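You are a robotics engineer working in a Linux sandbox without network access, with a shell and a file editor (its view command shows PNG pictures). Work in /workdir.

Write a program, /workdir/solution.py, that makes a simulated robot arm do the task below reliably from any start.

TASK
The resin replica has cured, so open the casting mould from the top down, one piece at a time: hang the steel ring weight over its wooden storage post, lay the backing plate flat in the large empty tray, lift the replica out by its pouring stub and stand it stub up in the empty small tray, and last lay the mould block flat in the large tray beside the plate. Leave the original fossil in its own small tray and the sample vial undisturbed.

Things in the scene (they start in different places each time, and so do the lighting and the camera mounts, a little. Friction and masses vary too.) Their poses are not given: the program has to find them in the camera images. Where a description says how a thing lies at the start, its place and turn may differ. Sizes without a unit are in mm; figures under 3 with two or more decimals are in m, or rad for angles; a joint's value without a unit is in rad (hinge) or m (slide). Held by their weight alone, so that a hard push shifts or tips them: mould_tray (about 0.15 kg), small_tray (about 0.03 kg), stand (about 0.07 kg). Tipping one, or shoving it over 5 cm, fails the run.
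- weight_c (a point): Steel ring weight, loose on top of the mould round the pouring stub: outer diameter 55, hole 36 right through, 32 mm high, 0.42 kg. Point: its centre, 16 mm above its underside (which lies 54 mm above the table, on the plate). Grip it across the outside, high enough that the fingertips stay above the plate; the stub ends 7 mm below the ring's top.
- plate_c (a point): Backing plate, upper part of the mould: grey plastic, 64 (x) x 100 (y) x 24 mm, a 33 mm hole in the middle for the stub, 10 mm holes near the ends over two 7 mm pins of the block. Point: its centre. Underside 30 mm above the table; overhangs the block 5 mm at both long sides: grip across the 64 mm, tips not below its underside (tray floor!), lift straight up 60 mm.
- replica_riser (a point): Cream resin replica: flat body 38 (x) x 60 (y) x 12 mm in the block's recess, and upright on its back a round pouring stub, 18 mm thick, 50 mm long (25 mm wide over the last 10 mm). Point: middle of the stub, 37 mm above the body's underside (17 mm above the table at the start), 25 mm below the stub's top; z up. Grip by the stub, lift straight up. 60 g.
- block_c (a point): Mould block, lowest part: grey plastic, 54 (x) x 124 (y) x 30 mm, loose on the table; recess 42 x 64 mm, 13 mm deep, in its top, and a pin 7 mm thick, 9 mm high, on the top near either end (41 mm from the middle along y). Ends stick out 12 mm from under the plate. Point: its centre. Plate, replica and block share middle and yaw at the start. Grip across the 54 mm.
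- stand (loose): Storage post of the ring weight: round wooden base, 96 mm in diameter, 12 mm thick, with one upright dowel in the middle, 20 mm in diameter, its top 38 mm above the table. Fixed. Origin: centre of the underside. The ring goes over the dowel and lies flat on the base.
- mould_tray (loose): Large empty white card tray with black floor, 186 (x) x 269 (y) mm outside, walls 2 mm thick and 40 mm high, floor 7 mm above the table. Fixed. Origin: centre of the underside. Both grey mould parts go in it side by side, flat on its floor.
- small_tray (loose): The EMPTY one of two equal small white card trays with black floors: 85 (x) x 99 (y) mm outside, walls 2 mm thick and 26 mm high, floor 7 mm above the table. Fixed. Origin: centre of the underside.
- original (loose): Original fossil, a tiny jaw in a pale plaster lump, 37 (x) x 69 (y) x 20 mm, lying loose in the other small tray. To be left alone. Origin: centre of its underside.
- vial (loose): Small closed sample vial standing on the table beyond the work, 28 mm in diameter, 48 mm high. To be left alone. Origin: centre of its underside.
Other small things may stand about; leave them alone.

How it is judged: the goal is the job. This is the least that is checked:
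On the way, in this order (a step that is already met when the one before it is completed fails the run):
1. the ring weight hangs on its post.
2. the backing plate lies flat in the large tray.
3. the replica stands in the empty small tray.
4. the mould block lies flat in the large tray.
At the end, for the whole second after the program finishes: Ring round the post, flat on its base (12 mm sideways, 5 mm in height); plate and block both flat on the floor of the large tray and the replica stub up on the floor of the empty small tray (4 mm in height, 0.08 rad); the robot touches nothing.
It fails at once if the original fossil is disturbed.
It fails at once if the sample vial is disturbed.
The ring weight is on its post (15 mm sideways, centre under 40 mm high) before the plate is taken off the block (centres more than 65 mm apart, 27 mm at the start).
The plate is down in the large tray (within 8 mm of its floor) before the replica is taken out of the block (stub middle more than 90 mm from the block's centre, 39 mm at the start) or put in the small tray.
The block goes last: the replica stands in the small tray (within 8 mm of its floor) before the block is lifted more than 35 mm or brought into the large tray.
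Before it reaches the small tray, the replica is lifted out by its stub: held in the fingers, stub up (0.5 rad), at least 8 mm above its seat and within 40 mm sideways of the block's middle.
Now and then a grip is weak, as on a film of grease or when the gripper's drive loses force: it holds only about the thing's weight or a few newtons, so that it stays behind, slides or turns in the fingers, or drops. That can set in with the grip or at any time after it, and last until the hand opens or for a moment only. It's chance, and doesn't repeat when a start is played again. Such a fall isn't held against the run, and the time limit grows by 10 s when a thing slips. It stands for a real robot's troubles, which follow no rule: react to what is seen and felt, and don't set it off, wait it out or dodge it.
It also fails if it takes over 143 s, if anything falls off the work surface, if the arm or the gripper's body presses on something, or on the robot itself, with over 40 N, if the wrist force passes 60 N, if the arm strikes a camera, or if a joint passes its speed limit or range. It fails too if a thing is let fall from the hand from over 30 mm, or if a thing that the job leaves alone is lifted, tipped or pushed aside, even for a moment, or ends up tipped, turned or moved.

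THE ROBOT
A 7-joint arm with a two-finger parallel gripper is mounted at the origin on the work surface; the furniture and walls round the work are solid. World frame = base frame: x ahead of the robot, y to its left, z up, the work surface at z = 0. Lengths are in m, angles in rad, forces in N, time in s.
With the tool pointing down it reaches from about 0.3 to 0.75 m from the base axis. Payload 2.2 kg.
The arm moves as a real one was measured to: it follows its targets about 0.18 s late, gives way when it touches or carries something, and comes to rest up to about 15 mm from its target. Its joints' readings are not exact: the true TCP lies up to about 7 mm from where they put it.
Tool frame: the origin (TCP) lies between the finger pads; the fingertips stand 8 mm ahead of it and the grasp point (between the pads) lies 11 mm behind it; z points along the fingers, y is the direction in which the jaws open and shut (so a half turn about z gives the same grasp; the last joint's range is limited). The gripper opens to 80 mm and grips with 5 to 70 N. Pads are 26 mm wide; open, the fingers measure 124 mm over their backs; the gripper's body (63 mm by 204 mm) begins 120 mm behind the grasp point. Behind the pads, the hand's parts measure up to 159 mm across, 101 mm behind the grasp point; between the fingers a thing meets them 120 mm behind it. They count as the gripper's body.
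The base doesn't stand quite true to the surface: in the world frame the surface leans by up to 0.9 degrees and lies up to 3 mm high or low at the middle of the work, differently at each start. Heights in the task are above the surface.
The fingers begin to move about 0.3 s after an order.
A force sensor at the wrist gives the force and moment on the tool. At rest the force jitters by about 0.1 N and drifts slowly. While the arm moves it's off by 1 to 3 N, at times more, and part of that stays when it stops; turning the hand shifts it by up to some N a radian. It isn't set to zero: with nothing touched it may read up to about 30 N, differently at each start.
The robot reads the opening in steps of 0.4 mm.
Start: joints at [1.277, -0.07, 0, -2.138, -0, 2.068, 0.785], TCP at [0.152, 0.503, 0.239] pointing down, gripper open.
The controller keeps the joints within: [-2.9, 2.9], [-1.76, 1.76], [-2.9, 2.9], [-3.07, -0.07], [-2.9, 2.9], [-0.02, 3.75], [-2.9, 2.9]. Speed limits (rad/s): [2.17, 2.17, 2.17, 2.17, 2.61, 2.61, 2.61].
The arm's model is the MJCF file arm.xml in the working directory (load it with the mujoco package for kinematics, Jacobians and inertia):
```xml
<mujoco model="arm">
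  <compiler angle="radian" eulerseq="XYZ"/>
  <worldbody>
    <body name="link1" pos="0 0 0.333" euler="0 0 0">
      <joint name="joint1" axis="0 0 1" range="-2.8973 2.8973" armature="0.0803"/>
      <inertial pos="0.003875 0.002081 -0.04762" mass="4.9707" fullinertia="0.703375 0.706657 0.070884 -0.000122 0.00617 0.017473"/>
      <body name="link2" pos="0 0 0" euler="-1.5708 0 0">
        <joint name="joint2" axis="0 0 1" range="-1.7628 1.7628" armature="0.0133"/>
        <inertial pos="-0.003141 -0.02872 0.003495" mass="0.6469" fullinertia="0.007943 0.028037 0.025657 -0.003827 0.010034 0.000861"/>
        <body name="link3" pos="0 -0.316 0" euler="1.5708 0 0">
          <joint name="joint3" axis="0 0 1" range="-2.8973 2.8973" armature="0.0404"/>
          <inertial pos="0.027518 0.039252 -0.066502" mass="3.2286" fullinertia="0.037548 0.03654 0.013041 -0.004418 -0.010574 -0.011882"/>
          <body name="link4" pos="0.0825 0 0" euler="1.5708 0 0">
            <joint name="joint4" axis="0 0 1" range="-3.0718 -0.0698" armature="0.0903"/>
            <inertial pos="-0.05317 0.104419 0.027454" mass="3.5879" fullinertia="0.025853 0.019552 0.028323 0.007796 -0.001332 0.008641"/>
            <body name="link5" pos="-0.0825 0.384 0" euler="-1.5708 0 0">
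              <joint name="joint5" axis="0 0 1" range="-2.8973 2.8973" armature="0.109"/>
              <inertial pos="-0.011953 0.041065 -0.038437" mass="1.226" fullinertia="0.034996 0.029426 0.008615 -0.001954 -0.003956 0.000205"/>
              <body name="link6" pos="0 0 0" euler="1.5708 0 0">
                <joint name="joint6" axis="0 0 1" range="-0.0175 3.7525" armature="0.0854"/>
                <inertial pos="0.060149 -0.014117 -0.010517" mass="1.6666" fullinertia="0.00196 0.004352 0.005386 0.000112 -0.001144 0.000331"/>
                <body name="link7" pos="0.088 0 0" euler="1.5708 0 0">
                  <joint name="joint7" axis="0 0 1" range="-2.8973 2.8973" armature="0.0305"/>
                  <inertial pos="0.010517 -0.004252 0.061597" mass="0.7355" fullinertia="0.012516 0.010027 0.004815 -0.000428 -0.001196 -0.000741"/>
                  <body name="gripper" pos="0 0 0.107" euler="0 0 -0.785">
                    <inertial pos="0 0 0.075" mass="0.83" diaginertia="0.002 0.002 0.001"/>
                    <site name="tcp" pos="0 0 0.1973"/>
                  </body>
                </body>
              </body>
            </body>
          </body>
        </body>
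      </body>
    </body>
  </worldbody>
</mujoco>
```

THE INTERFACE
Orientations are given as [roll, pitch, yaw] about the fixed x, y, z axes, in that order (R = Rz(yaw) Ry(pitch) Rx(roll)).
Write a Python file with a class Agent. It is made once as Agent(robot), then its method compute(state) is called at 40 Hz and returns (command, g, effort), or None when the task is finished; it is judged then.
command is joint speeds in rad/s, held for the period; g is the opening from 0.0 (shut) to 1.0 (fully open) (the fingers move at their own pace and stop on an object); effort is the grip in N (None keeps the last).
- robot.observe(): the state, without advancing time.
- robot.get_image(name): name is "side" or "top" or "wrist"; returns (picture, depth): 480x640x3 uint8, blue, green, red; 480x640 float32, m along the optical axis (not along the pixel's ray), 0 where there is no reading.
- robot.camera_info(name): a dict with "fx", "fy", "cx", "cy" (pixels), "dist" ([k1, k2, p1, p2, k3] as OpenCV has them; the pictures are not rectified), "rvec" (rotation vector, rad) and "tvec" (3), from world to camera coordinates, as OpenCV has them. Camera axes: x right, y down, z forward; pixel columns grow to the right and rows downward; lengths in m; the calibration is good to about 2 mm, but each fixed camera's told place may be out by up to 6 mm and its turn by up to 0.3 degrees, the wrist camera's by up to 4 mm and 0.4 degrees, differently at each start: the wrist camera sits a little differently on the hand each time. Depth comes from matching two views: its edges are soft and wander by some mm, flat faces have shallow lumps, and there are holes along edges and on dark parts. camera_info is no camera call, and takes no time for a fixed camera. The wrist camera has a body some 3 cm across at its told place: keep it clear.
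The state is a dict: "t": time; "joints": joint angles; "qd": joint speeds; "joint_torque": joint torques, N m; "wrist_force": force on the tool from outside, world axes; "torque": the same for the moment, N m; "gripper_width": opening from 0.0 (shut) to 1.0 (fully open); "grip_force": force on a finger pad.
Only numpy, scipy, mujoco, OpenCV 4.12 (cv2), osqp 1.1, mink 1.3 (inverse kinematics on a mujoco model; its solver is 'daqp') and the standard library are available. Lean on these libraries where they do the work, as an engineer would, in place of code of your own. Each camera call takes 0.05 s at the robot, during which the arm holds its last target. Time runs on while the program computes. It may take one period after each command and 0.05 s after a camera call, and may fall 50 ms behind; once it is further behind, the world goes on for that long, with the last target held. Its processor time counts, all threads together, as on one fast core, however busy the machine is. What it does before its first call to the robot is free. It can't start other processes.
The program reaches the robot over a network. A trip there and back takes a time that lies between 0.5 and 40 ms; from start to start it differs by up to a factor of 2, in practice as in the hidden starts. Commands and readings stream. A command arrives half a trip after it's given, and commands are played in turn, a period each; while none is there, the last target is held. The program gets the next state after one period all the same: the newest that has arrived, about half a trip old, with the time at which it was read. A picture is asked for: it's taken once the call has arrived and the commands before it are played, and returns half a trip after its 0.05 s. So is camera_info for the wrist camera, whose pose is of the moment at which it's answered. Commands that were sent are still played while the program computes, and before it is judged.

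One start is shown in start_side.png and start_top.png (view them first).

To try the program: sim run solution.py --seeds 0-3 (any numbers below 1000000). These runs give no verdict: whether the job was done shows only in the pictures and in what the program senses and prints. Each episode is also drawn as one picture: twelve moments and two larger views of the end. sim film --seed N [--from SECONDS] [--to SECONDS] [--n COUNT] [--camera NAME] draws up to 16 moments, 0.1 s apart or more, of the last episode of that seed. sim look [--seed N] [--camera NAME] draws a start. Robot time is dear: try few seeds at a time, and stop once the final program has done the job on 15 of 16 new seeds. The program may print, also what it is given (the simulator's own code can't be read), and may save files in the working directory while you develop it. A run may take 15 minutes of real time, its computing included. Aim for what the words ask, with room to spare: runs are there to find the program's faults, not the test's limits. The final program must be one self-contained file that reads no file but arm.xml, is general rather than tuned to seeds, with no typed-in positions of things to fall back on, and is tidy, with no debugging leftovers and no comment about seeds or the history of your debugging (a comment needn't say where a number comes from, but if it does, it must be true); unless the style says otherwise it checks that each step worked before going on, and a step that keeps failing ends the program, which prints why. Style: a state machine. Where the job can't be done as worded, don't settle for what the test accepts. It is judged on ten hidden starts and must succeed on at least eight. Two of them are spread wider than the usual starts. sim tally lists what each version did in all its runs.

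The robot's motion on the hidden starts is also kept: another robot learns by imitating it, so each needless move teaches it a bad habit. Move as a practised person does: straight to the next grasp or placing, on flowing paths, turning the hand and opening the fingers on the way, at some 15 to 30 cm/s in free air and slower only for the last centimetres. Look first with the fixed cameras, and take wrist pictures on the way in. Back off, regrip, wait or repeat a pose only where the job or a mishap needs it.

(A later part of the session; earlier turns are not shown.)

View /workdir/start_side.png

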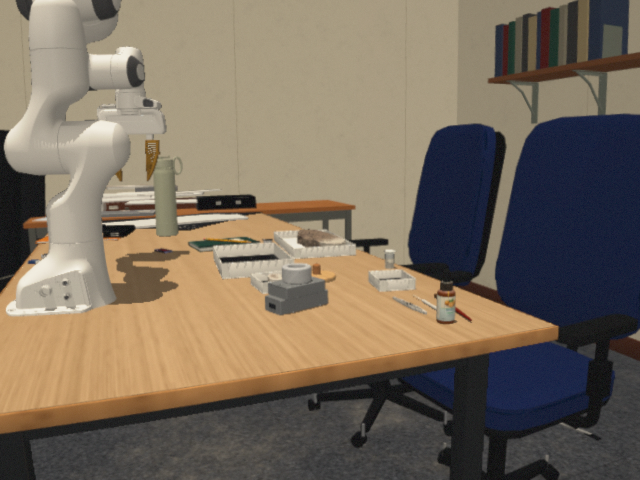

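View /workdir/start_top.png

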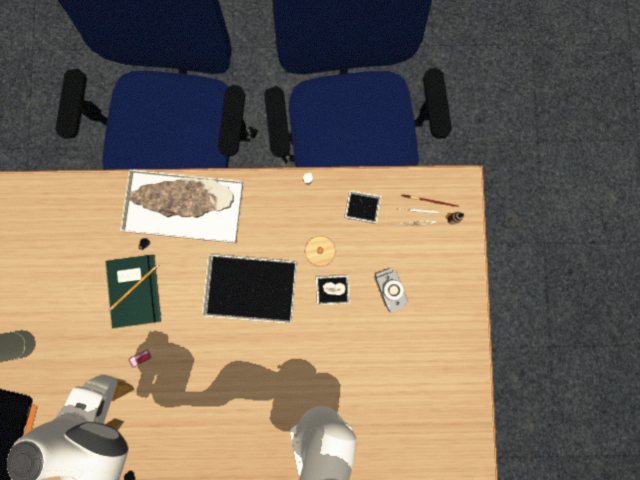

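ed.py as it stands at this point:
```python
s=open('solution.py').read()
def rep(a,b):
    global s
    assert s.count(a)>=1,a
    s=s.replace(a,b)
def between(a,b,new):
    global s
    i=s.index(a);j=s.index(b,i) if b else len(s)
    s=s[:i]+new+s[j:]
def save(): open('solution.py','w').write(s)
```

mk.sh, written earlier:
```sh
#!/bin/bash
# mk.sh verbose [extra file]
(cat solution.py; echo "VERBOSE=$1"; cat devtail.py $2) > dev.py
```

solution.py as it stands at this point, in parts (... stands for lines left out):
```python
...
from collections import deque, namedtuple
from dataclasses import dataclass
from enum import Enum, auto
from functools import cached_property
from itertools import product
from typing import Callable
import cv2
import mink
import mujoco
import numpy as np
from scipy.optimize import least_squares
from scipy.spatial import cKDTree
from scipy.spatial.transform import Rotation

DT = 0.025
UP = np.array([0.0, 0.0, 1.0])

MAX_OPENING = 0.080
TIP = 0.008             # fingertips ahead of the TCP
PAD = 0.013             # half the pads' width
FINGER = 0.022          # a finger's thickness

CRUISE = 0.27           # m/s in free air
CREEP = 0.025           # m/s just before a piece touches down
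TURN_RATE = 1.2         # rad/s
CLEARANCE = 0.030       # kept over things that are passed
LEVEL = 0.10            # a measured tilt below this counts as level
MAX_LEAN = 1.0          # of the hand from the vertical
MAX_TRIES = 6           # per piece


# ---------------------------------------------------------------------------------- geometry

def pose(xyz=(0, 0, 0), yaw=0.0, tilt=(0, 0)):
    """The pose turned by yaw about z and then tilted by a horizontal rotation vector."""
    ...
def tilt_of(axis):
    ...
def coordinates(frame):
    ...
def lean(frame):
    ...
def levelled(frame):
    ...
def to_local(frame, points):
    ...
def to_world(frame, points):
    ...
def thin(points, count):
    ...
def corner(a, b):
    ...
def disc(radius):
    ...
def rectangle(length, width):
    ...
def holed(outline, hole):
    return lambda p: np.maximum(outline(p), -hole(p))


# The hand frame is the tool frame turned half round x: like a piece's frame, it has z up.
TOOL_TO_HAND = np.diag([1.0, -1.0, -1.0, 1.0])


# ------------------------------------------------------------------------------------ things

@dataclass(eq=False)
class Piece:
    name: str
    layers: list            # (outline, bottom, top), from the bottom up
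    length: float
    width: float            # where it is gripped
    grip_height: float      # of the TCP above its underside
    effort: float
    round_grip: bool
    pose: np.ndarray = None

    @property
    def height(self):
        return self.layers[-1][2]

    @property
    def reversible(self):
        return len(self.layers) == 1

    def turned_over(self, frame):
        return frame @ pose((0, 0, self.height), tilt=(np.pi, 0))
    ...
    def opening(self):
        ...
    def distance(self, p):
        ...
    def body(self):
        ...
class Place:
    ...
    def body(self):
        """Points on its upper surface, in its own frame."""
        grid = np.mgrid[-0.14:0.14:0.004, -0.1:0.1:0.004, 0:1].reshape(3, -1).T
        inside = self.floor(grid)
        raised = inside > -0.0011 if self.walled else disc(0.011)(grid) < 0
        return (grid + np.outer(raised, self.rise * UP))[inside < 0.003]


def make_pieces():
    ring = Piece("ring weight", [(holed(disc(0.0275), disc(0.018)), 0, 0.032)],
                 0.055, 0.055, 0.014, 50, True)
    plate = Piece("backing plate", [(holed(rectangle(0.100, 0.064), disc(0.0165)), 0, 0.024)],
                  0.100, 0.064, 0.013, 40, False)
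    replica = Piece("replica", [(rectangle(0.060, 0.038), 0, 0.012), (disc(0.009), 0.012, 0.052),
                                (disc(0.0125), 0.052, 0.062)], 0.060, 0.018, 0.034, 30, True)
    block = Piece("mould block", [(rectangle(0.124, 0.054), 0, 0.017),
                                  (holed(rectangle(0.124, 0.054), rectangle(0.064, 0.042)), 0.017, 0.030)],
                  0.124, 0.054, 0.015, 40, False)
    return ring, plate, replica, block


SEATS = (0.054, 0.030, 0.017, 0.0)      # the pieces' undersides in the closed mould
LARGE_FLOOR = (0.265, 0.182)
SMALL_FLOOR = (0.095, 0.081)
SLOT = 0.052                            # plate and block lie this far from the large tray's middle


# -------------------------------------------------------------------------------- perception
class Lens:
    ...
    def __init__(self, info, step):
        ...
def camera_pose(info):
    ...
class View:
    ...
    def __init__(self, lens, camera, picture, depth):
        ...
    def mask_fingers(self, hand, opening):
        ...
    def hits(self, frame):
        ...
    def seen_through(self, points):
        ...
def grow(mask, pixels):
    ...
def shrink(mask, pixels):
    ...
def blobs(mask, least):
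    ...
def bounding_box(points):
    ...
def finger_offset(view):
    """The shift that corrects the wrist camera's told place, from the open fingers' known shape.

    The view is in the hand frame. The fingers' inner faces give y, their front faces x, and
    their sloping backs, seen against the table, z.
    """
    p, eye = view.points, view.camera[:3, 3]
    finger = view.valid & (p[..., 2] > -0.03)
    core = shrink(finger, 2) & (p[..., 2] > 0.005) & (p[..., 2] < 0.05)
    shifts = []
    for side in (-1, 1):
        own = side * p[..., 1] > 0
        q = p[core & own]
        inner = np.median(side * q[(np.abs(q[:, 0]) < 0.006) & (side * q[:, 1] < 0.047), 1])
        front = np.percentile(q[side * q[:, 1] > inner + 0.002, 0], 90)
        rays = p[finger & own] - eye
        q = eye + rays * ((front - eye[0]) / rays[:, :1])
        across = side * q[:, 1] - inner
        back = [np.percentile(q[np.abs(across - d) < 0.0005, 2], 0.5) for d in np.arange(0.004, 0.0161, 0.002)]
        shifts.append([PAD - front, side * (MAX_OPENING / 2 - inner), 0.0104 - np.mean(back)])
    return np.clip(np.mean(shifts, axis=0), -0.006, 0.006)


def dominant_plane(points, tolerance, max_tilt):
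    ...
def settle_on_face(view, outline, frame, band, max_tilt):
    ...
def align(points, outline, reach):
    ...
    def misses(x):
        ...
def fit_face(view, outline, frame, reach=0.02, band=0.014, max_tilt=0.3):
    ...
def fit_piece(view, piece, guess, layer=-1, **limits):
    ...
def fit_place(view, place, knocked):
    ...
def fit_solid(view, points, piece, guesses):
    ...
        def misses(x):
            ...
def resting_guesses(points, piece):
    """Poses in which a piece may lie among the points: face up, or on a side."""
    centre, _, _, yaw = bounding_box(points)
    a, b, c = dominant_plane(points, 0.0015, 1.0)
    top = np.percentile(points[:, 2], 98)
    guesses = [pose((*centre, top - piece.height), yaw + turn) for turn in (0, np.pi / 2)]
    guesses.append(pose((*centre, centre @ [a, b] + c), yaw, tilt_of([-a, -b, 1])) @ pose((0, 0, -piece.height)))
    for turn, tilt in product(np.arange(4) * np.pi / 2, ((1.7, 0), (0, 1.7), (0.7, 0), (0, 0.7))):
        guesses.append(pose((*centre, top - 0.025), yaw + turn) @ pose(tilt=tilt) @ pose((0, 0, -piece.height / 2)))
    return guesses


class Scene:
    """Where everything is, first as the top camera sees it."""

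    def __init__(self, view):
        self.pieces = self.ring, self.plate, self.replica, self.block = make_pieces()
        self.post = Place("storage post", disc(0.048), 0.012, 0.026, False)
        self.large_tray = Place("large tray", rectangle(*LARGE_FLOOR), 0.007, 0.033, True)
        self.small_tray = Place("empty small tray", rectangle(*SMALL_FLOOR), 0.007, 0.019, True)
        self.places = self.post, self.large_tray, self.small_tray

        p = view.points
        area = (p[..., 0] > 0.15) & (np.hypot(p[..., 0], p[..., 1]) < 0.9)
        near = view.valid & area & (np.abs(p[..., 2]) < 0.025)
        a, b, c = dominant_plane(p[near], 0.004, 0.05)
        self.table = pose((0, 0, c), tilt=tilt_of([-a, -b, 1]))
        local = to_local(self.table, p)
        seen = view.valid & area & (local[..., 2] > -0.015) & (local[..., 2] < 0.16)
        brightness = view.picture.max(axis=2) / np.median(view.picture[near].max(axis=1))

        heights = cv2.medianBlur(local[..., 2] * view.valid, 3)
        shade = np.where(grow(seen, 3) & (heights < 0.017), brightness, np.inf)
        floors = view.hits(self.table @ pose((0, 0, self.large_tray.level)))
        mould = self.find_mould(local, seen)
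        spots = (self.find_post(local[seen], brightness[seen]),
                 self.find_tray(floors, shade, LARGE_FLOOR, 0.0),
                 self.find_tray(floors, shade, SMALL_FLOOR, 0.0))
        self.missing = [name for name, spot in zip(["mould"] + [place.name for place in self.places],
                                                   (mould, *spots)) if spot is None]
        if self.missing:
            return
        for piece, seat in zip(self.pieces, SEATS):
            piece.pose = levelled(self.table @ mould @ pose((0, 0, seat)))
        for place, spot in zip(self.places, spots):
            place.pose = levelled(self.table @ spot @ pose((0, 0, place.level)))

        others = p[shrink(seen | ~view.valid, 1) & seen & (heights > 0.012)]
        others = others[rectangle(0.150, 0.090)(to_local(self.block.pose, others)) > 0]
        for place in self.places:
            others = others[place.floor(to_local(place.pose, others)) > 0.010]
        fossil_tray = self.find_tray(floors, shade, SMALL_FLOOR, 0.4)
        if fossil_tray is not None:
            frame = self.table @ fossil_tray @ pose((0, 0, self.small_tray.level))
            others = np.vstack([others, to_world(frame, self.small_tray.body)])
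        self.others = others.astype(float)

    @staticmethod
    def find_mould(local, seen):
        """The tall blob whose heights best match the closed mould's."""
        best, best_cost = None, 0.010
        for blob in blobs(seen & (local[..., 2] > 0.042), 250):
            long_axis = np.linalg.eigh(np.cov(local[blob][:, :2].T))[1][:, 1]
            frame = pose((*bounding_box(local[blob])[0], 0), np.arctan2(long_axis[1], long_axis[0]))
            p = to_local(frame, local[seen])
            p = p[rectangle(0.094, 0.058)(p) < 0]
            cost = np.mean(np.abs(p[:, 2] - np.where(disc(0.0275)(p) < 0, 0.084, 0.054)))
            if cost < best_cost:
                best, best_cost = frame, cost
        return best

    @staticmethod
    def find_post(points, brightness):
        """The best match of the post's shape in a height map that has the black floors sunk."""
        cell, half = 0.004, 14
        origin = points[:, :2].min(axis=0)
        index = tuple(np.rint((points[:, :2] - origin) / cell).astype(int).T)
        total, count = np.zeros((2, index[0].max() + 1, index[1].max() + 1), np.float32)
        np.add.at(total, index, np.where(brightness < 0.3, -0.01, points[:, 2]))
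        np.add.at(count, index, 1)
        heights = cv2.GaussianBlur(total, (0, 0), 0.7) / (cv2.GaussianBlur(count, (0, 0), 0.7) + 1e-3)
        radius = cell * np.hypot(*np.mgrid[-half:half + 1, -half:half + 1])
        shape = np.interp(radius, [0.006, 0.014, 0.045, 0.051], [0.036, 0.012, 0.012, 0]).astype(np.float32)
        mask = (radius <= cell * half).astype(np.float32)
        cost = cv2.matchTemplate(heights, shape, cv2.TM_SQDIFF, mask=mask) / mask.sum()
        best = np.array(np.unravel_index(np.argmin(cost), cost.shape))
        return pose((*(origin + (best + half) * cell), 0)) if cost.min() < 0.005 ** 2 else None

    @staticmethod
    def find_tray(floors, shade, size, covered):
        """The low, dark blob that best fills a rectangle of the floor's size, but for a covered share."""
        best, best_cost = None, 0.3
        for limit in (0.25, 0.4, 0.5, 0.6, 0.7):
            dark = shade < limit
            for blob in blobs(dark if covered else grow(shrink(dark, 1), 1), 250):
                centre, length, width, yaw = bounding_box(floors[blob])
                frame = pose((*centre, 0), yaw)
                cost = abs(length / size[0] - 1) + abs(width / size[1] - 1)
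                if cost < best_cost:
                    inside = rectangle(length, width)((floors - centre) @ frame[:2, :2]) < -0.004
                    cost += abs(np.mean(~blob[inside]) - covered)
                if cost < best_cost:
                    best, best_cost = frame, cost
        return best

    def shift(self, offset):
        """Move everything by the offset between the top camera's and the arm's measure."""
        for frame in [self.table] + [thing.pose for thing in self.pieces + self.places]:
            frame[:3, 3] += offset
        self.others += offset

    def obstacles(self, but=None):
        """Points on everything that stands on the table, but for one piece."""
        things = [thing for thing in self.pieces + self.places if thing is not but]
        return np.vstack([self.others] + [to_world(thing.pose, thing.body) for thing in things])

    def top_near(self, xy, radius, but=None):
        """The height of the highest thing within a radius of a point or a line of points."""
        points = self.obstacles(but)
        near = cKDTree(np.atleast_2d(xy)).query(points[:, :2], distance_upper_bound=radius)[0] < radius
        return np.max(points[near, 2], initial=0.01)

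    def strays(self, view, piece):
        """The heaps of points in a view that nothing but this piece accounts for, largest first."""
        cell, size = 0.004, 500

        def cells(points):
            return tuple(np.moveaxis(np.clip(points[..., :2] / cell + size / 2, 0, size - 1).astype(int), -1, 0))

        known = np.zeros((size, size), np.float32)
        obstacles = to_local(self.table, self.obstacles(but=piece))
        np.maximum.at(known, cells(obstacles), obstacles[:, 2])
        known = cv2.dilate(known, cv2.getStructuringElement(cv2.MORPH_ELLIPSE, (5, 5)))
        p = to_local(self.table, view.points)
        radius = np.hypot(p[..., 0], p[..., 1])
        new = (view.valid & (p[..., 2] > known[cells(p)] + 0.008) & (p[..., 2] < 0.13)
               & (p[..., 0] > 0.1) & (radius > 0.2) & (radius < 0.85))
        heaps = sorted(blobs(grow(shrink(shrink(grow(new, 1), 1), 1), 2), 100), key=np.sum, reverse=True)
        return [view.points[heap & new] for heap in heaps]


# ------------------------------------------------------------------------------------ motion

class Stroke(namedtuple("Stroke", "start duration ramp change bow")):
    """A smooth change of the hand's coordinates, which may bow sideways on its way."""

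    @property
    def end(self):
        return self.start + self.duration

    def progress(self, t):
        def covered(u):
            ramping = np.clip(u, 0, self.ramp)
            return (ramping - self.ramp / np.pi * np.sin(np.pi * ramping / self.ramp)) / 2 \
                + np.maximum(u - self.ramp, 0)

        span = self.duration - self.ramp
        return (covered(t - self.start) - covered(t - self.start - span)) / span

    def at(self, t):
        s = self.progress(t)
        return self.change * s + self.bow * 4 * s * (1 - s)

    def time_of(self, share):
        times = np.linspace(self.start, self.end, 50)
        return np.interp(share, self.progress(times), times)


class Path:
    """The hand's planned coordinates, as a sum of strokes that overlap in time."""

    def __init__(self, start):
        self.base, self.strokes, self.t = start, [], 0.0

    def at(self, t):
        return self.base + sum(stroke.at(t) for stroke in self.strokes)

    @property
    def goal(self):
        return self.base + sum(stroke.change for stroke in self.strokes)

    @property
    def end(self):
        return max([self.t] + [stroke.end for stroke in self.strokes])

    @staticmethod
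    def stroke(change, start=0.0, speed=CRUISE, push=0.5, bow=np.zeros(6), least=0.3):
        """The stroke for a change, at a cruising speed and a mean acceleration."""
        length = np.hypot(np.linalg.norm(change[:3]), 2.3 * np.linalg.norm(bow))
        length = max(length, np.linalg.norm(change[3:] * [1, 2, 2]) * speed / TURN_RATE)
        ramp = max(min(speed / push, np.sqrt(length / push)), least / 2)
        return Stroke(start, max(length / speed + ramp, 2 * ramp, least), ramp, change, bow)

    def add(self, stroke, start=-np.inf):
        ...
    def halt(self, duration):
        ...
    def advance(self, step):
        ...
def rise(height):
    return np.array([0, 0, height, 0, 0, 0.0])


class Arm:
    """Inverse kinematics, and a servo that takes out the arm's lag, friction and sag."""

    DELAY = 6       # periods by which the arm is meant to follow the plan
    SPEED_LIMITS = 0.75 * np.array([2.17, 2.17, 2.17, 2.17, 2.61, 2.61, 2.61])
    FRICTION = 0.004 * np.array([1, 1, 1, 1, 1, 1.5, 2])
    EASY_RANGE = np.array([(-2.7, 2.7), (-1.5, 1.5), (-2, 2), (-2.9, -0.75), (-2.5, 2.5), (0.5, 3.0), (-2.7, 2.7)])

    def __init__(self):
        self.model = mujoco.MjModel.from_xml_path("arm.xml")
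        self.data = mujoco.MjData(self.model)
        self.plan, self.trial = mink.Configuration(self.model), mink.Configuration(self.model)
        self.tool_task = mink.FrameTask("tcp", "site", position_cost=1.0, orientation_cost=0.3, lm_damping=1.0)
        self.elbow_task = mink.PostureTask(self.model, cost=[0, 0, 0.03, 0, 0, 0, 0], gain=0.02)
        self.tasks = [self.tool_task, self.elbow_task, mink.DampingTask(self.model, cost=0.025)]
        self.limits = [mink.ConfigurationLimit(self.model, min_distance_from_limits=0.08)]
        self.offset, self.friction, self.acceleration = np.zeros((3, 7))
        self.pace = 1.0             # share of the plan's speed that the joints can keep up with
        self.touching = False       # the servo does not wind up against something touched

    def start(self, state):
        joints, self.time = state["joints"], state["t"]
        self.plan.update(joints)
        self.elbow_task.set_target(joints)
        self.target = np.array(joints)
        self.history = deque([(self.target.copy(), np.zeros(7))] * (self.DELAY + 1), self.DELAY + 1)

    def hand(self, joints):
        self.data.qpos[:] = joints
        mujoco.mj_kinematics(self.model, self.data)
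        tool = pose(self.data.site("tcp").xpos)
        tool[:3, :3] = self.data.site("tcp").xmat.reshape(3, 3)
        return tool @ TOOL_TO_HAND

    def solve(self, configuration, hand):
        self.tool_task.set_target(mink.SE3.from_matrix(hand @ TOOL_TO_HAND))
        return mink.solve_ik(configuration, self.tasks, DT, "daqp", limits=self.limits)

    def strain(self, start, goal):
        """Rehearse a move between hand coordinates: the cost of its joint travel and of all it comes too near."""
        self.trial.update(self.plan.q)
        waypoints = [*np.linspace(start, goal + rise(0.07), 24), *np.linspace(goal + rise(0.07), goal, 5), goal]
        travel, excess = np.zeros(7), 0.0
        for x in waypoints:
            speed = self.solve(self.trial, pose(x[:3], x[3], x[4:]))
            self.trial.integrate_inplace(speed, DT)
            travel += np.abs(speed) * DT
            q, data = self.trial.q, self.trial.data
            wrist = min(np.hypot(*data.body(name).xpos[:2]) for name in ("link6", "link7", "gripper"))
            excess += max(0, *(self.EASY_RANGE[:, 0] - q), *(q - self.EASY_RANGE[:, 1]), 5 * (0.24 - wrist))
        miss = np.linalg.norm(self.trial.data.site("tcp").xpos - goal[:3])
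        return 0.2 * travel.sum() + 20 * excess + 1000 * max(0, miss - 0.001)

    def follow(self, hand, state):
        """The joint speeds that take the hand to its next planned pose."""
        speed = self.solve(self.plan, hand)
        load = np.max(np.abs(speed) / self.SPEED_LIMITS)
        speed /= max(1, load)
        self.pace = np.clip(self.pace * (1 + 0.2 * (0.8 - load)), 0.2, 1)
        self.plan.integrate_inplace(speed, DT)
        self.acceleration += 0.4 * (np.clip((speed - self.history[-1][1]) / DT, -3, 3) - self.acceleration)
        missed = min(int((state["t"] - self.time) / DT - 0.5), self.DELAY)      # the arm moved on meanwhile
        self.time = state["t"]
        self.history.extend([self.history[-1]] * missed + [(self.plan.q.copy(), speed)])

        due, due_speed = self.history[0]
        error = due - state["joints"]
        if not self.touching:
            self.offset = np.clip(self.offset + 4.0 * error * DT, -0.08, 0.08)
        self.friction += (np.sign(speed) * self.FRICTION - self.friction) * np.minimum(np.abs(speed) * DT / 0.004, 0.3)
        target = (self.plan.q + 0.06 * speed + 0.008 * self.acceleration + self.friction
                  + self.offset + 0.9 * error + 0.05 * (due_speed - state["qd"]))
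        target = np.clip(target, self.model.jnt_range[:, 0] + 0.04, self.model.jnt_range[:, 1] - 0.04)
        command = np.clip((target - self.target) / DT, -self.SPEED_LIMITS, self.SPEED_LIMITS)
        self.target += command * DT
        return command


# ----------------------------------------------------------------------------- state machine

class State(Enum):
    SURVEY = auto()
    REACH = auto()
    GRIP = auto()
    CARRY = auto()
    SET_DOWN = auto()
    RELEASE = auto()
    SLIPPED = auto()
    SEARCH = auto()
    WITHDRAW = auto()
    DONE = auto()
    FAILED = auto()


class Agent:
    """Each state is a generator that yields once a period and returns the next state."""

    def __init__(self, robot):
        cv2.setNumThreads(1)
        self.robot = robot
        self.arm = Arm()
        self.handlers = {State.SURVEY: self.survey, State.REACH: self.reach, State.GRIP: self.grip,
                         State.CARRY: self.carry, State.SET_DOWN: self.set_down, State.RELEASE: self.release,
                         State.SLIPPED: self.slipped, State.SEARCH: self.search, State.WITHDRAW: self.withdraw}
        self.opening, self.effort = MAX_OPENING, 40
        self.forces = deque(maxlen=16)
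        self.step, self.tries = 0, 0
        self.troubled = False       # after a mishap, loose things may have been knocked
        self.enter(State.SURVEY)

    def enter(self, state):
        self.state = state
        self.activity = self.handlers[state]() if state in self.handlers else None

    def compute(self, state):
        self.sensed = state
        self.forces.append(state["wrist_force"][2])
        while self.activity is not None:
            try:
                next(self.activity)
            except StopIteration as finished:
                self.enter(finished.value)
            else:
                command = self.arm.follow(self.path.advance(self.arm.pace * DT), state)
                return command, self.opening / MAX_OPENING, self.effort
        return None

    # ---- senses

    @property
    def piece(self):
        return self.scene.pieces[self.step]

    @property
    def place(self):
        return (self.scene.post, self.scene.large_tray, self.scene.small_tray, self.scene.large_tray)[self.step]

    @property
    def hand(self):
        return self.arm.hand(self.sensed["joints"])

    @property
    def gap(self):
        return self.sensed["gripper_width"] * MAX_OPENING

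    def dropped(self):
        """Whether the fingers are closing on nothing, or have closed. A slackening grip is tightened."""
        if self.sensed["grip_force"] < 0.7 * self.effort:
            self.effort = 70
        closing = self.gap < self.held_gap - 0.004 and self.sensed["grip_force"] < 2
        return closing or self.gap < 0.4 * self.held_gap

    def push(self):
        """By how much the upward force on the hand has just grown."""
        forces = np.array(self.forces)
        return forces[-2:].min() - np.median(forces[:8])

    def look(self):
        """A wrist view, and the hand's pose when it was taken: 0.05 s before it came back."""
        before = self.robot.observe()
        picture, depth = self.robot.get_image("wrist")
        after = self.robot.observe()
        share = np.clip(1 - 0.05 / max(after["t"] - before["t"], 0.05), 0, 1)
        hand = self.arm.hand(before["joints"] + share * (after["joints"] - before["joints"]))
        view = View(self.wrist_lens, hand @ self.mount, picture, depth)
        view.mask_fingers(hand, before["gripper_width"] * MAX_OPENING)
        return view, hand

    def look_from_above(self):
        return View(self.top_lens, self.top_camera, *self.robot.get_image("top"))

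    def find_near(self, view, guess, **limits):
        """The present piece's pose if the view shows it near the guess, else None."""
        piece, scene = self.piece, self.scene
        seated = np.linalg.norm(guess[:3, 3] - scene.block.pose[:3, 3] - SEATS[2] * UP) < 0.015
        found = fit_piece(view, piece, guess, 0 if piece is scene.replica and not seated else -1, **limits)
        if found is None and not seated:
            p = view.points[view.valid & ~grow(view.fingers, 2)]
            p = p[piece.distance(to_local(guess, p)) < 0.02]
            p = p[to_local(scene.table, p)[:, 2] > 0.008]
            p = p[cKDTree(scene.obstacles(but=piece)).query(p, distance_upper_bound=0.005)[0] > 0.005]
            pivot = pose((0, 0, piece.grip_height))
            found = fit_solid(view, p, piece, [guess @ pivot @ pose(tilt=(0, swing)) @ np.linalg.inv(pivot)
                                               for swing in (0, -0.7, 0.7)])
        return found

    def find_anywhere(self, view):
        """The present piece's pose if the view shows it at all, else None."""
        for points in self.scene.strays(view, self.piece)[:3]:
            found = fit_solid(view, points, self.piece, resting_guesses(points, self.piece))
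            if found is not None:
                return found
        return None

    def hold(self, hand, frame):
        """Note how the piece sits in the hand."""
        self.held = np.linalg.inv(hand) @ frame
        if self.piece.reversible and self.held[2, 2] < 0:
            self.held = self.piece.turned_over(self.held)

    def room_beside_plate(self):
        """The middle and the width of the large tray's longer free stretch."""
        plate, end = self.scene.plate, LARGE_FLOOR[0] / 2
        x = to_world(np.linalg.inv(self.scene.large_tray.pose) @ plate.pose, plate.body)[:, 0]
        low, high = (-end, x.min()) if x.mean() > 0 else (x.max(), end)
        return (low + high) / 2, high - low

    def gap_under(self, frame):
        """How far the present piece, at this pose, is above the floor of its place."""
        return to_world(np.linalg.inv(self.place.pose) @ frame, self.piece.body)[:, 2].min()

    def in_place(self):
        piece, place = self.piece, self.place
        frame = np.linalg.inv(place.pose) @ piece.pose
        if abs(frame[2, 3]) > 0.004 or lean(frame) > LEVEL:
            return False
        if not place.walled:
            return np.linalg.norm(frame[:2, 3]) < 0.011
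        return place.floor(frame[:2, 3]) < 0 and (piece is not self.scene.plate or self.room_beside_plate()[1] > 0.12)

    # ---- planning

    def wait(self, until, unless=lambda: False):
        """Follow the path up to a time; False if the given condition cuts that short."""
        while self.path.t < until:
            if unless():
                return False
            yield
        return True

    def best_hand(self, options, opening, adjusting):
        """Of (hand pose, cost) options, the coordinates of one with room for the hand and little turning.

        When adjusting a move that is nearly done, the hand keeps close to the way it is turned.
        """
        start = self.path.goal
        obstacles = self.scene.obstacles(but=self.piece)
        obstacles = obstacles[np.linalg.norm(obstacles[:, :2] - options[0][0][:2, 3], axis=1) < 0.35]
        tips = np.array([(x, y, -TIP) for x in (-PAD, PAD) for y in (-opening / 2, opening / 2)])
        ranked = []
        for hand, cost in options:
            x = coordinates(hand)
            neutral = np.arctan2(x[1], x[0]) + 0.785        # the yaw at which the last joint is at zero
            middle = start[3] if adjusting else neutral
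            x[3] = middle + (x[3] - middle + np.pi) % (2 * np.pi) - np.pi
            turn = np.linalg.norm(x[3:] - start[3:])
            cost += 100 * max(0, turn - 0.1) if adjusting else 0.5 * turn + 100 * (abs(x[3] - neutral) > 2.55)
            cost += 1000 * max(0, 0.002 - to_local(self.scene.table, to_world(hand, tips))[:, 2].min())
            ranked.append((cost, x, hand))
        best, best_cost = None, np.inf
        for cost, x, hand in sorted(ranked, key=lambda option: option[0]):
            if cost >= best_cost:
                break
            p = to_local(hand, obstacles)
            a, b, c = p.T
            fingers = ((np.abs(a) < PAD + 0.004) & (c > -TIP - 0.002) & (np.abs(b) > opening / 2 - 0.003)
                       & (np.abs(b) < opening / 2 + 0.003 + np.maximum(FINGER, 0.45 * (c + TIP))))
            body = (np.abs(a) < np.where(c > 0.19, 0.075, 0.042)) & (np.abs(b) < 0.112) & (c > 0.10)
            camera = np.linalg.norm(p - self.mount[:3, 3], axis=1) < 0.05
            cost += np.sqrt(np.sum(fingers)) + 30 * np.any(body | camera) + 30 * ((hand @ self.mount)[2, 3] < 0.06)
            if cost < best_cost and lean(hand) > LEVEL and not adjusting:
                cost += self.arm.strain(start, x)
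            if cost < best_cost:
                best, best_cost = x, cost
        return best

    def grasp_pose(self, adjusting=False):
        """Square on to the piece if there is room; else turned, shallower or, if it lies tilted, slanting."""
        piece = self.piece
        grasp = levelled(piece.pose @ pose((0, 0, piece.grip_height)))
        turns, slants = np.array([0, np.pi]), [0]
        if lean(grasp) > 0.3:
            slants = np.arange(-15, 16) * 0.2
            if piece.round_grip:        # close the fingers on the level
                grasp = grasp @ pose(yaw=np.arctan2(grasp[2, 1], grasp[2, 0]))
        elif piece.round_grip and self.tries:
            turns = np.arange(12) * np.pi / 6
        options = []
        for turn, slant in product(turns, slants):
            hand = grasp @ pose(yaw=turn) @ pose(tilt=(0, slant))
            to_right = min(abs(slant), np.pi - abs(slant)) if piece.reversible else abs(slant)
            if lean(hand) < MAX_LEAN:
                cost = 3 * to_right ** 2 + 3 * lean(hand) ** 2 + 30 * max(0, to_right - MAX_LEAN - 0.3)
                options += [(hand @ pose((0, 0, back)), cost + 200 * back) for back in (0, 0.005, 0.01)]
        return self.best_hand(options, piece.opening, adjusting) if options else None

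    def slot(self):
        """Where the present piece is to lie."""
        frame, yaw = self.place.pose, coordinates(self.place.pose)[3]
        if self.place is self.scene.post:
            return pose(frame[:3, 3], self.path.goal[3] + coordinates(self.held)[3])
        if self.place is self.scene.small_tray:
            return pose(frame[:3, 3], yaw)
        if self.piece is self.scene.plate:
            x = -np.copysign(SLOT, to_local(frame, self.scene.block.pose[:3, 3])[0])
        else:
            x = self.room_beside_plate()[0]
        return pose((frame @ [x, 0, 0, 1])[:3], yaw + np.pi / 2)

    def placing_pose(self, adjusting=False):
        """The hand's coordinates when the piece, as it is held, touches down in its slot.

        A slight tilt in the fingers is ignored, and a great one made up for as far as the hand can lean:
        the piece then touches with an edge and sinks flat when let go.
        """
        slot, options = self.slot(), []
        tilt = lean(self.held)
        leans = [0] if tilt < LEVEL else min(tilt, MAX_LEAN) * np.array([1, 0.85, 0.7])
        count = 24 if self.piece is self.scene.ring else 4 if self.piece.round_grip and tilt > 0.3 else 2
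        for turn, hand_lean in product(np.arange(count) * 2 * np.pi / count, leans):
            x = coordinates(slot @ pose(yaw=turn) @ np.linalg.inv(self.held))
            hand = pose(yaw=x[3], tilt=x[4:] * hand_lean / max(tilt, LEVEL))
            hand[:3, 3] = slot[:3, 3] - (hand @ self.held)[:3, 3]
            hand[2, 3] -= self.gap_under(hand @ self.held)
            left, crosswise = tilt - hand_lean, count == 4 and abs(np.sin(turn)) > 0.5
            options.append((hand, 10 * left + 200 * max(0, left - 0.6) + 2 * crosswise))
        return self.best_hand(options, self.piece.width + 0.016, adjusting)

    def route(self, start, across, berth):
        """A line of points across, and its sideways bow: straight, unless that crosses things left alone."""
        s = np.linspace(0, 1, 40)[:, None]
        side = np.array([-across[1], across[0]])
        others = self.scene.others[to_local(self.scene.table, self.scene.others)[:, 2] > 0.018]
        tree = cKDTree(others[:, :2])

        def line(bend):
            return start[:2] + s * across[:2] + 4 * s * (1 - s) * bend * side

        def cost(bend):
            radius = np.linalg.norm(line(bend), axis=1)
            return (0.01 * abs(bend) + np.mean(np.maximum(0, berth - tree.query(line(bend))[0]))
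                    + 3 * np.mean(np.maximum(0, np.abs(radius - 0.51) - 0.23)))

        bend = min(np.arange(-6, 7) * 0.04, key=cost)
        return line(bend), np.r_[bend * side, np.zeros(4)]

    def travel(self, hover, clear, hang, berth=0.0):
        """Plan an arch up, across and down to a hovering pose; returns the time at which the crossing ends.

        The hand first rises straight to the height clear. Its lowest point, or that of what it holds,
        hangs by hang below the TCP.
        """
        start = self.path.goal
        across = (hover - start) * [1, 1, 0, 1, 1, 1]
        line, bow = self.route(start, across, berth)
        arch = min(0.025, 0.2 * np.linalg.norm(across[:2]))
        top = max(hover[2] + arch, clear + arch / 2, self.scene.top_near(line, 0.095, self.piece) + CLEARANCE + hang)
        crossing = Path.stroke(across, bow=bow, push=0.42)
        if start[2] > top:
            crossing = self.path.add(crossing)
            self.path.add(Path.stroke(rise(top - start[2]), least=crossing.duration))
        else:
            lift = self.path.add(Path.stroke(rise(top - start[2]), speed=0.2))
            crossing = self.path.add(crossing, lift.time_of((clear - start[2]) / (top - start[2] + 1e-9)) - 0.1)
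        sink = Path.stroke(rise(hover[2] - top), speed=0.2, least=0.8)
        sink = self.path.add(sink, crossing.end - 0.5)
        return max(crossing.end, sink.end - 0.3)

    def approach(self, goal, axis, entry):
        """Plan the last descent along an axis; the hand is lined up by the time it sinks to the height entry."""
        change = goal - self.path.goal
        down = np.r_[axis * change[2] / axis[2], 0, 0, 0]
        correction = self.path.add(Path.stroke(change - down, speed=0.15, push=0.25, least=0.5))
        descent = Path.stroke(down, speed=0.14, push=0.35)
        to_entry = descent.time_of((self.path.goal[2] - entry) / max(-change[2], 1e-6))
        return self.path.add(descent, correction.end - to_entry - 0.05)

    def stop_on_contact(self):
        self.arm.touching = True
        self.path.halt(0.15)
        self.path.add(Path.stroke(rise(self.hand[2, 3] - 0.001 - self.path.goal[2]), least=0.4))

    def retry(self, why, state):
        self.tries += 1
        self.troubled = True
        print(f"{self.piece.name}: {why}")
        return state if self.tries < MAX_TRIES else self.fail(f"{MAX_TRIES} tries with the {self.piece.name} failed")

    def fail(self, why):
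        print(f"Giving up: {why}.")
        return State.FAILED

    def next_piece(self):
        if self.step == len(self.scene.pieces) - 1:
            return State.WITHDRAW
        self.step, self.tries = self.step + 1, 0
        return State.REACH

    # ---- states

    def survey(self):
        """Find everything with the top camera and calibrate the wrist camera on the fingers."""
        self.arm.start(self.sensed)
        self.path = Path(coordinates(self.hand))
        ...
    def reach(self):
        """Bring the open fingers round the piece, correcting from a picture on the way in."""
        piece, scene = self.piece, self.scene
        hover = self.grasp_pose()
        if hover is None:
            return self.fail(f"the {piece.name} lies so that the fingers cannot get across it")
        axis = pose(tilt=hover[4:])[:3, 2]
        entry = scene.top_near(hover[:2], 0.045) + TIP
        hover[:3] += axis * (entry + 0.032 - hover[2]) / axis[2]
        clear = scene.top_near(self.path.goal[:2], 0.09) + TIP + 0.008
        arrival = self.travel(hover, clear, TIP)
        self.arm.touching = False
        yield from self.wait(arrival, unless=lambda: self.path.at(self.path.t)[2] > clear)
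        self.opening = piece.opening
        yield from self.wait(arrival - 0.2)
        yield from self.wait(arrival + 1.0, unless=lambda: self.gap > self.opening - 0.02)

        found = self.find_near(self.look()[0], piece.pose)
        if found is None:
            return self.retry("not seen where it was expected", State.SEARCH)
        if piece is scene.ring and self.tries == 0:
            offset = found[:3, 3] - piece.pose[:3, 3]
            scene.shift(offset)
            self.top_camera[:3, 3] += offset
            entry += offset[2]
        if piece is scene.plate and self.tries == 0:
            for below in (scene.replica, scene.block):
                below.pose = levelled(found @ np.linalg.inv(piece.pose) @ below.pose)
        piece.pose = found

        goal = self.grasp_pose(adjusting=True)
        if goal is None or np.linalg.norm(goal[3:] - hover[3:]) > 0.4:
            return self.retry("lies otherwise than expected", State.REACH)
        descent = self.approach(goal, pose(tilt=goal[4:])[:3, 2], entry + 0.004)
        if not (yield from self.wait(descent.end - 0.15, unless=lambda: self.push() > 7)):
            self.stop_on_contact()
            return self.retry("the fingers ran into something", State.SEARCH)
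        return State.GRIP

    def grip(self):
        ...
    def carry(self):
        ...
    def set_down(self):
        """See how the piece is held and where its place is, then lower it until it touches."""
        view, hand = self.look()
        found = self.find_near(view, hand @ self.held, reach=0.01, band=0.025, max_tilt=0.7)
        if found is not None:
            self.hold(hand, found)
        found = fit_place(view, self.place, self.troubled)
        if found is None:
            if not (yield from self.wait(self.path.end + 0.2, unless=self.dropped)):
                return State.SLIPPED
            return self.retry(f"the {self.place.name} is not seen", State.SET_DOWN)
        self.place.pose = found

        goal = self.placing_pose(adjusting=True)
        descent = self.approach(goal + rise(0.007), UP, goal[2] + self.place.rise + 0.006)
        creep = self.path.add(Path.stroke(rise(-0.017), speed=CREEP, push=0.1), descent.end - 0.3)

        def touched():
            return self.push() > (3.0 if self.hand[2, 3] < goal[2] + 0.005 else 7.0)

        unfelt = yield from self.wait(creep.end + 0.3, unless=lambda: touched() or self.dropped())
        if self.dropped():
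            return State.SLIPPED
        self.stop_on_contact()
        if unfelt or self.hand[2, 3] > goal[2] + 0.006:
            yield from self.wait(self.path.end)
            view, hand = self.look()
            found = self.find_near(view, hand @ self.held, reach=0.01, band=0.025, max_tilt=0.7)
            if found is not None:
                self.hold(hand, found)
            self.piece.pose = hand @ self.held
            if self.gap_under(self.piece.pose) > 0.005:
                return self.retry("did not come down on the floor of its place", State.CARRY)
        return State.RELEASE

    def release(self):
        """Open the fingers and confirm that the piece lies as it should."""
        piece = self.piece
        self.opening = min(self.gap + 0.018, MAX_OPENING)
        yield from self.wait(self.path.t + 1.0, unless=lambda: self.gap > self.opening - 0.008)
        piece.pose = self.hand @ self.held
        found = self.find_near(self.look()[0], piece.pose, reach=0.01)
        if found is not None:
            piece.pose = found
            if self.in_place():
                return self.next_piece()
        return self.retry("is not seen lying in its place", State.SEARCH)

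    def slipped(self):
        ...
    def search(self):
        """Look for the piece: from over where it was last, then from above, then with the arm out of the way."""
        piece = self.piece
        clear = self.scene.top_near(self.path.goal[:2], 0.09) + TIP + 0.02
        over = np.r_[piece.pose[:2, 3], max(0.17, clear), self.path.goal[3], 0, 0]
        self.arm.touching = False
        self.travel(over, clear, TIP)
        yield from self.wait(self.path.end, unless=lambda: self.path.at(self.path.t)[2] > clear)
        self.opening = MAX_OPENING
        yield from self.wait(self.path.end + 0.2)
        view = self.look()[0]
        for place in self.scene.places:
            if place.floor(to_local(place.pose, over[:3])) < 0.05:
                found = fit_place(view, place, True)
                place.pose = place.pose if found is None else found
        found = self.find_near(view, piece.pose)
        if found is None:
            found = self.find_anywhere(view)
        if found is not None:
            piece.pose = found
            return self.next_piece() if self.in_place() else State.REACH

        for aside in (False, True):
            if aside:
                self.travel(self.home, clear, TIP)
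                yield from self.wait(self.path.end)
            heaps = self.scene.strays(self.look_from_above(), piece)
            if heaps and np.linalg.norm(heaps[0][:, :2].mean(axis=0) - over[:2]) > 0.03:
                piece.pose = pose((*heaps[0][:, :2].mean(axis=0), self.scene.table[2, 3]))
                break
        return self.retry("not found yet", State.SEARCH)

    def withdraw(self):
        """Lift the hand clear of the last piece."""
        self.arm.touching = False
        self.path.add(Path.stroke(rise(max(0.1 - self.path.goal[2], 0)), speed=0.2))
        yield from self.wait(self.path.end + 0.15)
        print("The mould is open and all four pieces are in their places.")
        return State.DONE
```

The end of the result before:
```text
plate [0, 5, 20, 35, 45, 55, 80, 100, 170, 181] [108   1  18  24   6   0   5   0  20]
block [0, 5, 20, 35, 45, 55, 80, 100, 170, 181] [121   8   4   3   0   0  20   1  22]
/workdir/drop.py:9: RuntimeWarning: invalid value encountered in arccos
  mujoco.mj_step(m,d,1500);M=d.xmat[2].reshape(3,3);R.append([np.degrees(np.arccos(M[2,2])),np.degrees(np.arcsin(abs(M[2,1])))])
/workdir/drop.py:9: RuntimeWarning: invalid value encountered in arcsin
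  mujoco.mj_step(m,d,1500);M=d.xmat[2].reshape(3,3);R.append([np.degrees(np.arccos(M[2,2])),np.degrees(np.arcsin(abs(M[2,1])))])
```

```bash
cd /workdir; cat > e3.py <<'E'
from ed import *
rep("""    @property
    def reversible(self):
        return len(self.layers) == 1

""","")
rep("""    effort: float
    round_grip: bool
""","""    effort: float
    round_grip: bool = False
    reversible: bool = True     # it lies flat either way up
""")
between("def make_pieces():","SEATS =",'''def make_pieces():
    ring = Piece("ring weight", [(holed(disc(0.0275), disc(0.018)), 0, 0.032)],
                 length=0.055, width=0.055, grip_height=0.014, effort=50, round_grip=True)
    plate = Piece("backing plate", [(holed(rectangle(0.100, 0.064), disc(0.0165)), 0, 0.024)],
                  length=0.100, width=0.064, grip_height=0.013, effort=40)
    replica = Piece("replica", [(rectangle(0.060, 0.038), 0, 0.012), (disc(0.009), 0.012, 0.052),
                                (disc(0.0125), 0.052, 0.062)],
                    length=0.060, width=0.018, grip_height=0.034, effort=30, round_grip=True, reversible=False)
    block = Piece("mould block", [(rectangle(0.124, 0.054), 0, 0.017),
                                  (holed(rectangle(0.124, 0.054), rectangle(0.064, 0.042)), 0.017, 0.030)],
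                  length=0.124, width=0.054, grip_height=0.015, effort=40)
    return ring, plate, replica, block


''')
rep("FINGER = 0.022          # a finger's thickness\n","FINGER = 0.022          # a finger's thickness\nFINGER_BACK = 0.0104    # behind the TCP, where a finger's outline is 10 mm from its inner face\nMAX_EFFORT = 70\n")
rep("0.0104 - np.mean(back)","FINGER_BACK - np.mean(back)")
rep("self.effort = 70","self.effort = MAX_EFFORT")
rep("""        tips = np.array([(x, y, -TIP) for x in (-PAD, PAD) for y in (-opening / 2, opening / 2)])
""","""        signs = np.array(list(product((-1, 1), (-1, 1), (1,))))
        corners = np.vstack([signs * (PAD, opening / 2, -TIP), signs * (0.045, 0.115, 0.11)])   # of fingertips and body
""")
rep("to_world(hand, tips)","to_world(hand, corners)")
rep("def stroke(change, start=0.0, speed","def stroke(change, speed")
rep("return Stroke(start, max(","return Stroke(0.0, max(")
rep("""        target = (self.plan.q + 0.06 * speed + 0.008 * self.acceleration + self.friction
                  + self.offset + 0.9 * error + 0.05 * (due_speed - state["qd"]))
        target = np.clip(target,""","""        feed_forward = 0.06 * speed + 0.008 * self.acceleration + self.friction
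        feedback = self.offset + 0.9 * error + 0.05 * (due_speed - state["qd"])
        target = np.clip(self.plan.q + feed_forward + feedback,
                        """)
rep("    def strays(self",'''    @staticmethod
    def is_gone(view, piece):
        """Whether the view shows that nothing reaches the piece's height where it was left."""
        p = to_local(piece.pose, view.points[view.valid])
        p = p[(disc(piece.width / 2 + 0.012)(p) < 0) & (p[:, 2] < piece.height + 0.02)]
        return len(p) > 40 and p[:, 2].max() < piece.height - 0.015

    def strays(self''')
rep("        self.step, self.tries = 0, 0\n","        self.step, self.to_come, self.tries = 0, [1, 2, 3], 0\n")
between("    def next_piece(self):","    # ---- states",'''    def next_piece(self):
        if not self.to_come:
            return State.WITHDRAW
        self.step, self.tries = self.to_come.pop(0), 0
        return State.REACH

''')
between("    def withdraw(self):",None,'''    def withdraw(self):
        """Lift the hand clear of the last piece. After a mishap, see that no piece was knocked from its place."""
        self.arm.touching = False
        self.path.add(Path.stroke(rise(max(0.1 - self.path.goal[2], 0)), speed=0.2))
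        yield from self.wait(self.path.end + 0.15)
        if self.troubled:
            view = self.look_from_above()
            self.to_come = [k for k, piece in enumerate(self.scene.pieces)
                            if k != self.step and self.scene.is_gone(view, piece)]
            if self.to_come:
                self.step = self.to_come.pop(0)
                return self.retry("is no longer in its place", State.SEARCH)
        print("The mould is open and all four pieces are in their places.")
        return State.DONE
''')
rep("""        self.place.pose = found

        goal""","""        self.place.pose = found
        if self.troubled and self.piece is self.scene.block:
            found = fit_piece(view, self.scene.plate, self.scene.plate.pose, reach=0.03)
            self.scene.plate.pose = self.scene.plate.pose if found is None else found

        goal""")
rep("""        over = np.r_[piece.pose[:2, 3], max(0.17, clear), self.path.goal[3], 0, 0]
""","""        radius, bearing = np.linalg.norm(piece.pose[:2, 3]), np.arctan2(piece.pose[1, 3], piece.pose[0, 3])
        over = np.r_[piece.pose[:2, 3] * np.clip(radius, 0.33, 0.72) / radius, max(0.17, clear),
                     np.clip(self.path.goal[3], bearing + NEUTRAL - 2.5, bearing + NEUTRAL + 2.5), 0, 0]
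""")
rep("neutral = np.arctan2(x[1], x[0]) + 0.785        # the yaw at which the last joint is at zero","neutral = np.arctan2(x[1], x[0]) + NEUTRAL")
rep("MAX_TRIES = 6 ","NEUTRAL = 0.785         # the hand's yaw from its bearing when the last joint is at zero\nMAX_TRIES = 6 ")
rep("""                self.travel(self.home, clear, TIP)""","""                self.travel(self.home, over[2], TIP)""")
rep("""        piece.pose = found

        goal = self.grasp""","""        piece.pose = found

        goal = self.grasp""")
rep("""        if piece is scene.ring and self.tries == 0:
            offset""","""        if piece is scene.ring and not self.troubled:       # the first sight ties the top camera to the arm
            offset""")
rep("if piece is scene.plate and self.tries == 0:","if piece is scene.plate and self.tries == 0:        # the parts under it share its middle and yaw")
save()
E
python e3.py; cat > inj2.py <<'E'

_B2=Agent
class Agent(_B2):
    once=set()
    def first(s,k):
        r=k not in s.once;s.once.add(k);return r
    def placing_pose(s,adjusting=False):
        x=super().placing_pose(adjusting)
        if adjusting and s.step==0 and s.first('a'): print('FAULT ring aimed off');x[0]+=.017
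        if adjusting and s.step==1 and s.first('b'): print('FAULT plate hangs lower');x[2]-=.018
        if adjusting and s.step==2 and s.first('c'): print('FAULT replica too high');x[2]+=.022
        return x
    def grasp_pose(s,adjusting=False):
        x=super().grasp_pose(adjusting)
        if adjusting and s.step==1 and s.first('d'): print('FAULT finger lands on plate');x[:2]+=.016*np.array([-np.sin(x[3]),np.cos(x[3])])
        return x
    def slipped(s):
        r=yield from super().slipped()
        if s.step==3 and r==State.SEARCH and s.first('e'): print('FAULT wrong search spot');s.piece.pose[:2,3]=s.scene.post.pose[:2,3]*[1,0]+[0,.1*np.sign(-s.piece.pose[1,3])];s.blind=1
        return r
    def find_anywhere(s,v):
        if s.__dict__.pop('blind',0): return None
        return super().find_anywhere(v)
STEPS=(3,);FR=(.3,.4)
E
./mk.sh 0 "inj.py inj2.py"; sim run dev.py --seeds 8-9 | cut -c1-170
```

```text
seed 8: ran (50.87 s, 0.26 s of it while the program computed)
  peaks (forces smoothed over 0.04 s; joint_speed as a share of its limit): {'wrist_N': 20.49, 'joint_speed': 0.52}
  printed:
    FAULT ring aimed off
    ring weight: did not come down on the floor of its place
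    8.85 CARRY 0 hand [721.7  40.2  52.  103.6  -0.   -0.2] err [ 3.2 -2.3  1.9] gap 51.2 grip 50.0
    9.35 SET_DOWN 0 hand [722.1  43.9  71.8 103.8   0.3  -0.2] err [ 20.3   1.9 -12.3] gap 51.2 grip 50.0
    10.60 RELEASE 0 hand [701.6  43.4  27.3 104.    0.   -0. ] err [-0.8  0.2  1. ] gap 51.2 grip 50.0
    FAULT finger lands on plate
    backing plate: the fingers ran into something
    14.31 SEARCH 1 hand [ 440.6 -290.9   62.7  106.5    0.    -0.1] err [0.  1.3 1. ] gap 80.1 grip 20.7
    15.56 REACH 1 hand [ 455.2 -287.8  170.   106.4    0.1   -0. ] err [-0.8  0.1  0. ] gap 80.1 grip 0.0
    16.82 GRIP 1 hand [ 455.  -289.9   58.2  105.7   -0.2    0.4] err [-1.1 -0.7 11.6] gap 80.1 grip 0.0
    17.37 CARRY 1 hand [ 456.6 -289.9   46.5  105.4   -0.1    0.1] err [ 0.5 -0.7 -0.1] gap 61.3 grip 40.0
    20.64 SET_DOWN 1 hand [ 354.2  333.7  122.9 -177.5    0.2    0.1] err [  1.8 -17.6  34.8] gap 61.3 grip 40.0
    FAULT plate hangs lower
    21.94 RELEASE 1 hand [ 360.9  356.1   22.3 -175.3   -0.    -0.4] err [3.4 2.5 1.3] gap 61.3 grip 40.0
    FAULT replica too high
    replica: did not come down on the floor of its place
    30.96 CARRY 2 hand [434.9 -44.6  55.4  84.4   0.   -0. ] err [0.7 0.2 0.6] gap 15.2 grip 30.0
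    31.33 SET_DOWN 2 hand [435.6 -44.8  60.   84.5   0.   -0.2] err [  1.3  -0.  -33.4] gap 15.2 grip 30.0
    32.53 RELEASE 2 hand [435.4 -43.1  43.8  84.9   0.   -0.1] err [ 1.1 -0.   1. ] gap 15.2 grip 30.0
    INJECT 3 0.36
    mould block: slipped out of the fingers
    FAULT wrong search spot
    37.69 SEARCH 3 hand [415.4 -54.3 117.9 140.7  -0.6   0.1] err [ 13.1 -81.8   0.1] gap 43.4 grip 0.0
        fit_piece mould block None 12ms
        solid 74 3 None 0ms
    mould block: not found yet
    39.99 SEARCH 3 hand [705.  100.  168.6 152.4  -0.2   0.3] err [ 3.2  0.  -1.4] gap 80.1 grip 0.0
    42.60 REACH 3 hand [ 416.7 -130.7  167.8  152.5    0.2   -0.1] err [-3.4  2.6 -2.2] gap 80.1 grip 0.0
    43.70 GRIP 3 hand [ 420.  -134.1   35.5  160.3   -0.3    0.2] err [-1.3 -0.8 12.1] gap 80.1 grip 0.0
    44.35 CARRY 3 hand [ 421.1 -133.2   23.1  160.1   -0.1    0. ] err [-0.1  0.2 -0.3] gap 51.6 grip 40.0
    46.75 SET_DOWN 3 hand [ 364.6  231.6  126.9 -175.9    0.4   -0.2] err [  1.3 -16.6  33.6] gap 51.6 grip 40.0
    47.98 RELEASE 3 hand [ 365.7  245.8   29.8 -174.9    0.1   -0.1] err [1.2 1.  1. ] gap 51.6 grip 40.0
    48.43 WITHDRAW 3 hand [ 365.9  245.5   29.4 -174.9    0.    -0.2] err [1.4 0.7 0.6] gap 62.1 grip 0.0
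    The mould is open and all four pieces are in their places.
    49.41 DONE 3 hand [ 363.9  243.8  101.8 -175.1   -0.1   -0.3] err [-0.6 -1.   1.8] gap 69.5 grip 0.0
    id 6376a4 t 49.4 final rel: [-0.3  0.5 -1.3  0.5  0.4] [50.9 -7.2 -0.  -0.1  0.1] [ 3.9 -3.9  1.  -0.6  1.9] [-55.4  -1.6   0.1   0.1  -0.2]
seed 9: ran (43.93 s, 0.31 s of it while the program computed)
  peaks (forces smoothed over 0.04 s; joint_speed as a share of its limit): {'wrist_N': 20.36, 'joint_speed': 0.49}
  printed:
    FAULT ring aimed off
    ring weight: did not come down on the floor of its place
    6.56 CARRY 0 hand [704.  141.5  51.1 -10.1   0.3  -0.1] err [3.3 0.4 1.8] gap 50.8 grip 50.0
    7.01 SET_DOWN 0 hand [703.5 144.5  64.  -10.    0.6  -0. ] err [ 17.8   3.4 -21. ] gap 50.8 grip 50.0
    8.23 RELEASE 0 hand [683.  142.1  28.3 -10.1   0.   -0. ] err [-1.  -0.2  1. ] gap 50.8 grip 50.2
    FAULT finger lands on plate
    FAULT plate hangs lower
    FAULT replica too high
    replica: did not come down on the floor of its place
    24.51 CARRY 2 hand [526.3  34.2  54.  -94.6   0.   -0. ] err [0.1 0.3 0.6] gap 15.2 grip 30.0
    24.88 SET_DOWN 2 hand [527.7  34.5  59.6 -94.6   0.1  -0.3] err [  1.3   0.6 -32.2] gap 15.2 grip 30.0
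    26.01 RELEASE 2 hand [526.2  36.   41.9 -94.9   0.1   0.1] err [0.3 0.3 1. ] gap 15.2 grip 30.0
    INJECT 3 0.32
    mould block: slipped out of the fingers
    FAULT wrong search spot
    31.19 SEARCH 3 hand [450.1  91.6 119.9  -4.8  -0.2   0.2] err [20.  77.9  0.7] gap 43.4 grip 0.0
        fit_piece mould block None 12ms
        solid 572 3 None 32ms
    mould block: not found yet
    33.37 SEARCH 3 hand [684.5 -99.9 170.7  -1.1   0.2   0.2] err [4.  0.1 0.7] gap 80.1 grip 0.0
    35.88 REACH 3 hand [462.5 156.9 168.1  -1.3  -0.2  -0.1] err [-2.7 -2.8 -1.9] gap 80.1 grip 0.0
    37.17 GRIP 3 hand [466.6 155.7  30.4 -14.    0.1   0.1] err [-1.4  0.5 13.1] gap 80.1 grip 0.0
    37.83 CARRY 3 hand [467.3 155.5  16.8 -13.9   0.1  -0.1] err [-0.7  0.3 -0.4] gap 51.6 grip 40.0
    39.75 SET_DOWN 3 hand [ 390.5 -133.6  118.3    4.2    0.2   -0.3] err [ 3.  18.6 29.7] gap 51.6 grip 40.0
    40.96 RELEASE 3 hand [ 391.7 -152.2   25.8    5.3   -0.1    0. ] err [-0.2 -0.1  1. ] gap 51.6 grip 40.0
    41.41 WITHDRAW 3 hand [ 392.6 -152.2   25.7    5.3   -0.    -0.2] err [ 0.7 -0.1  0.9] gap 62.5 grip 0.0
    The mould is open and all four pieces are in their places.
    42.41 DONE 3 hand [ 392.  -151.5  102.3    5.5    0.2   -0.3] err [0.1 0.6 2.3] gap 69.5 grip 0.0
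    id e48c94 t 42.4 final rel: [ 0.5 -0.3  0.2  0.3 -0.5] [-56.1  -3.7   0.1   0.2   0.1] [ 0.3 -0.4  1.6  0.3 -5.4] [53.2 -0.5  0.  -0.1 -0.1]
seed 8 drawn, picture: /workdir/pics/film_43_8.png
seed 9 drawn, picture: /workdir/pics/film_43_9.png
2 run
```

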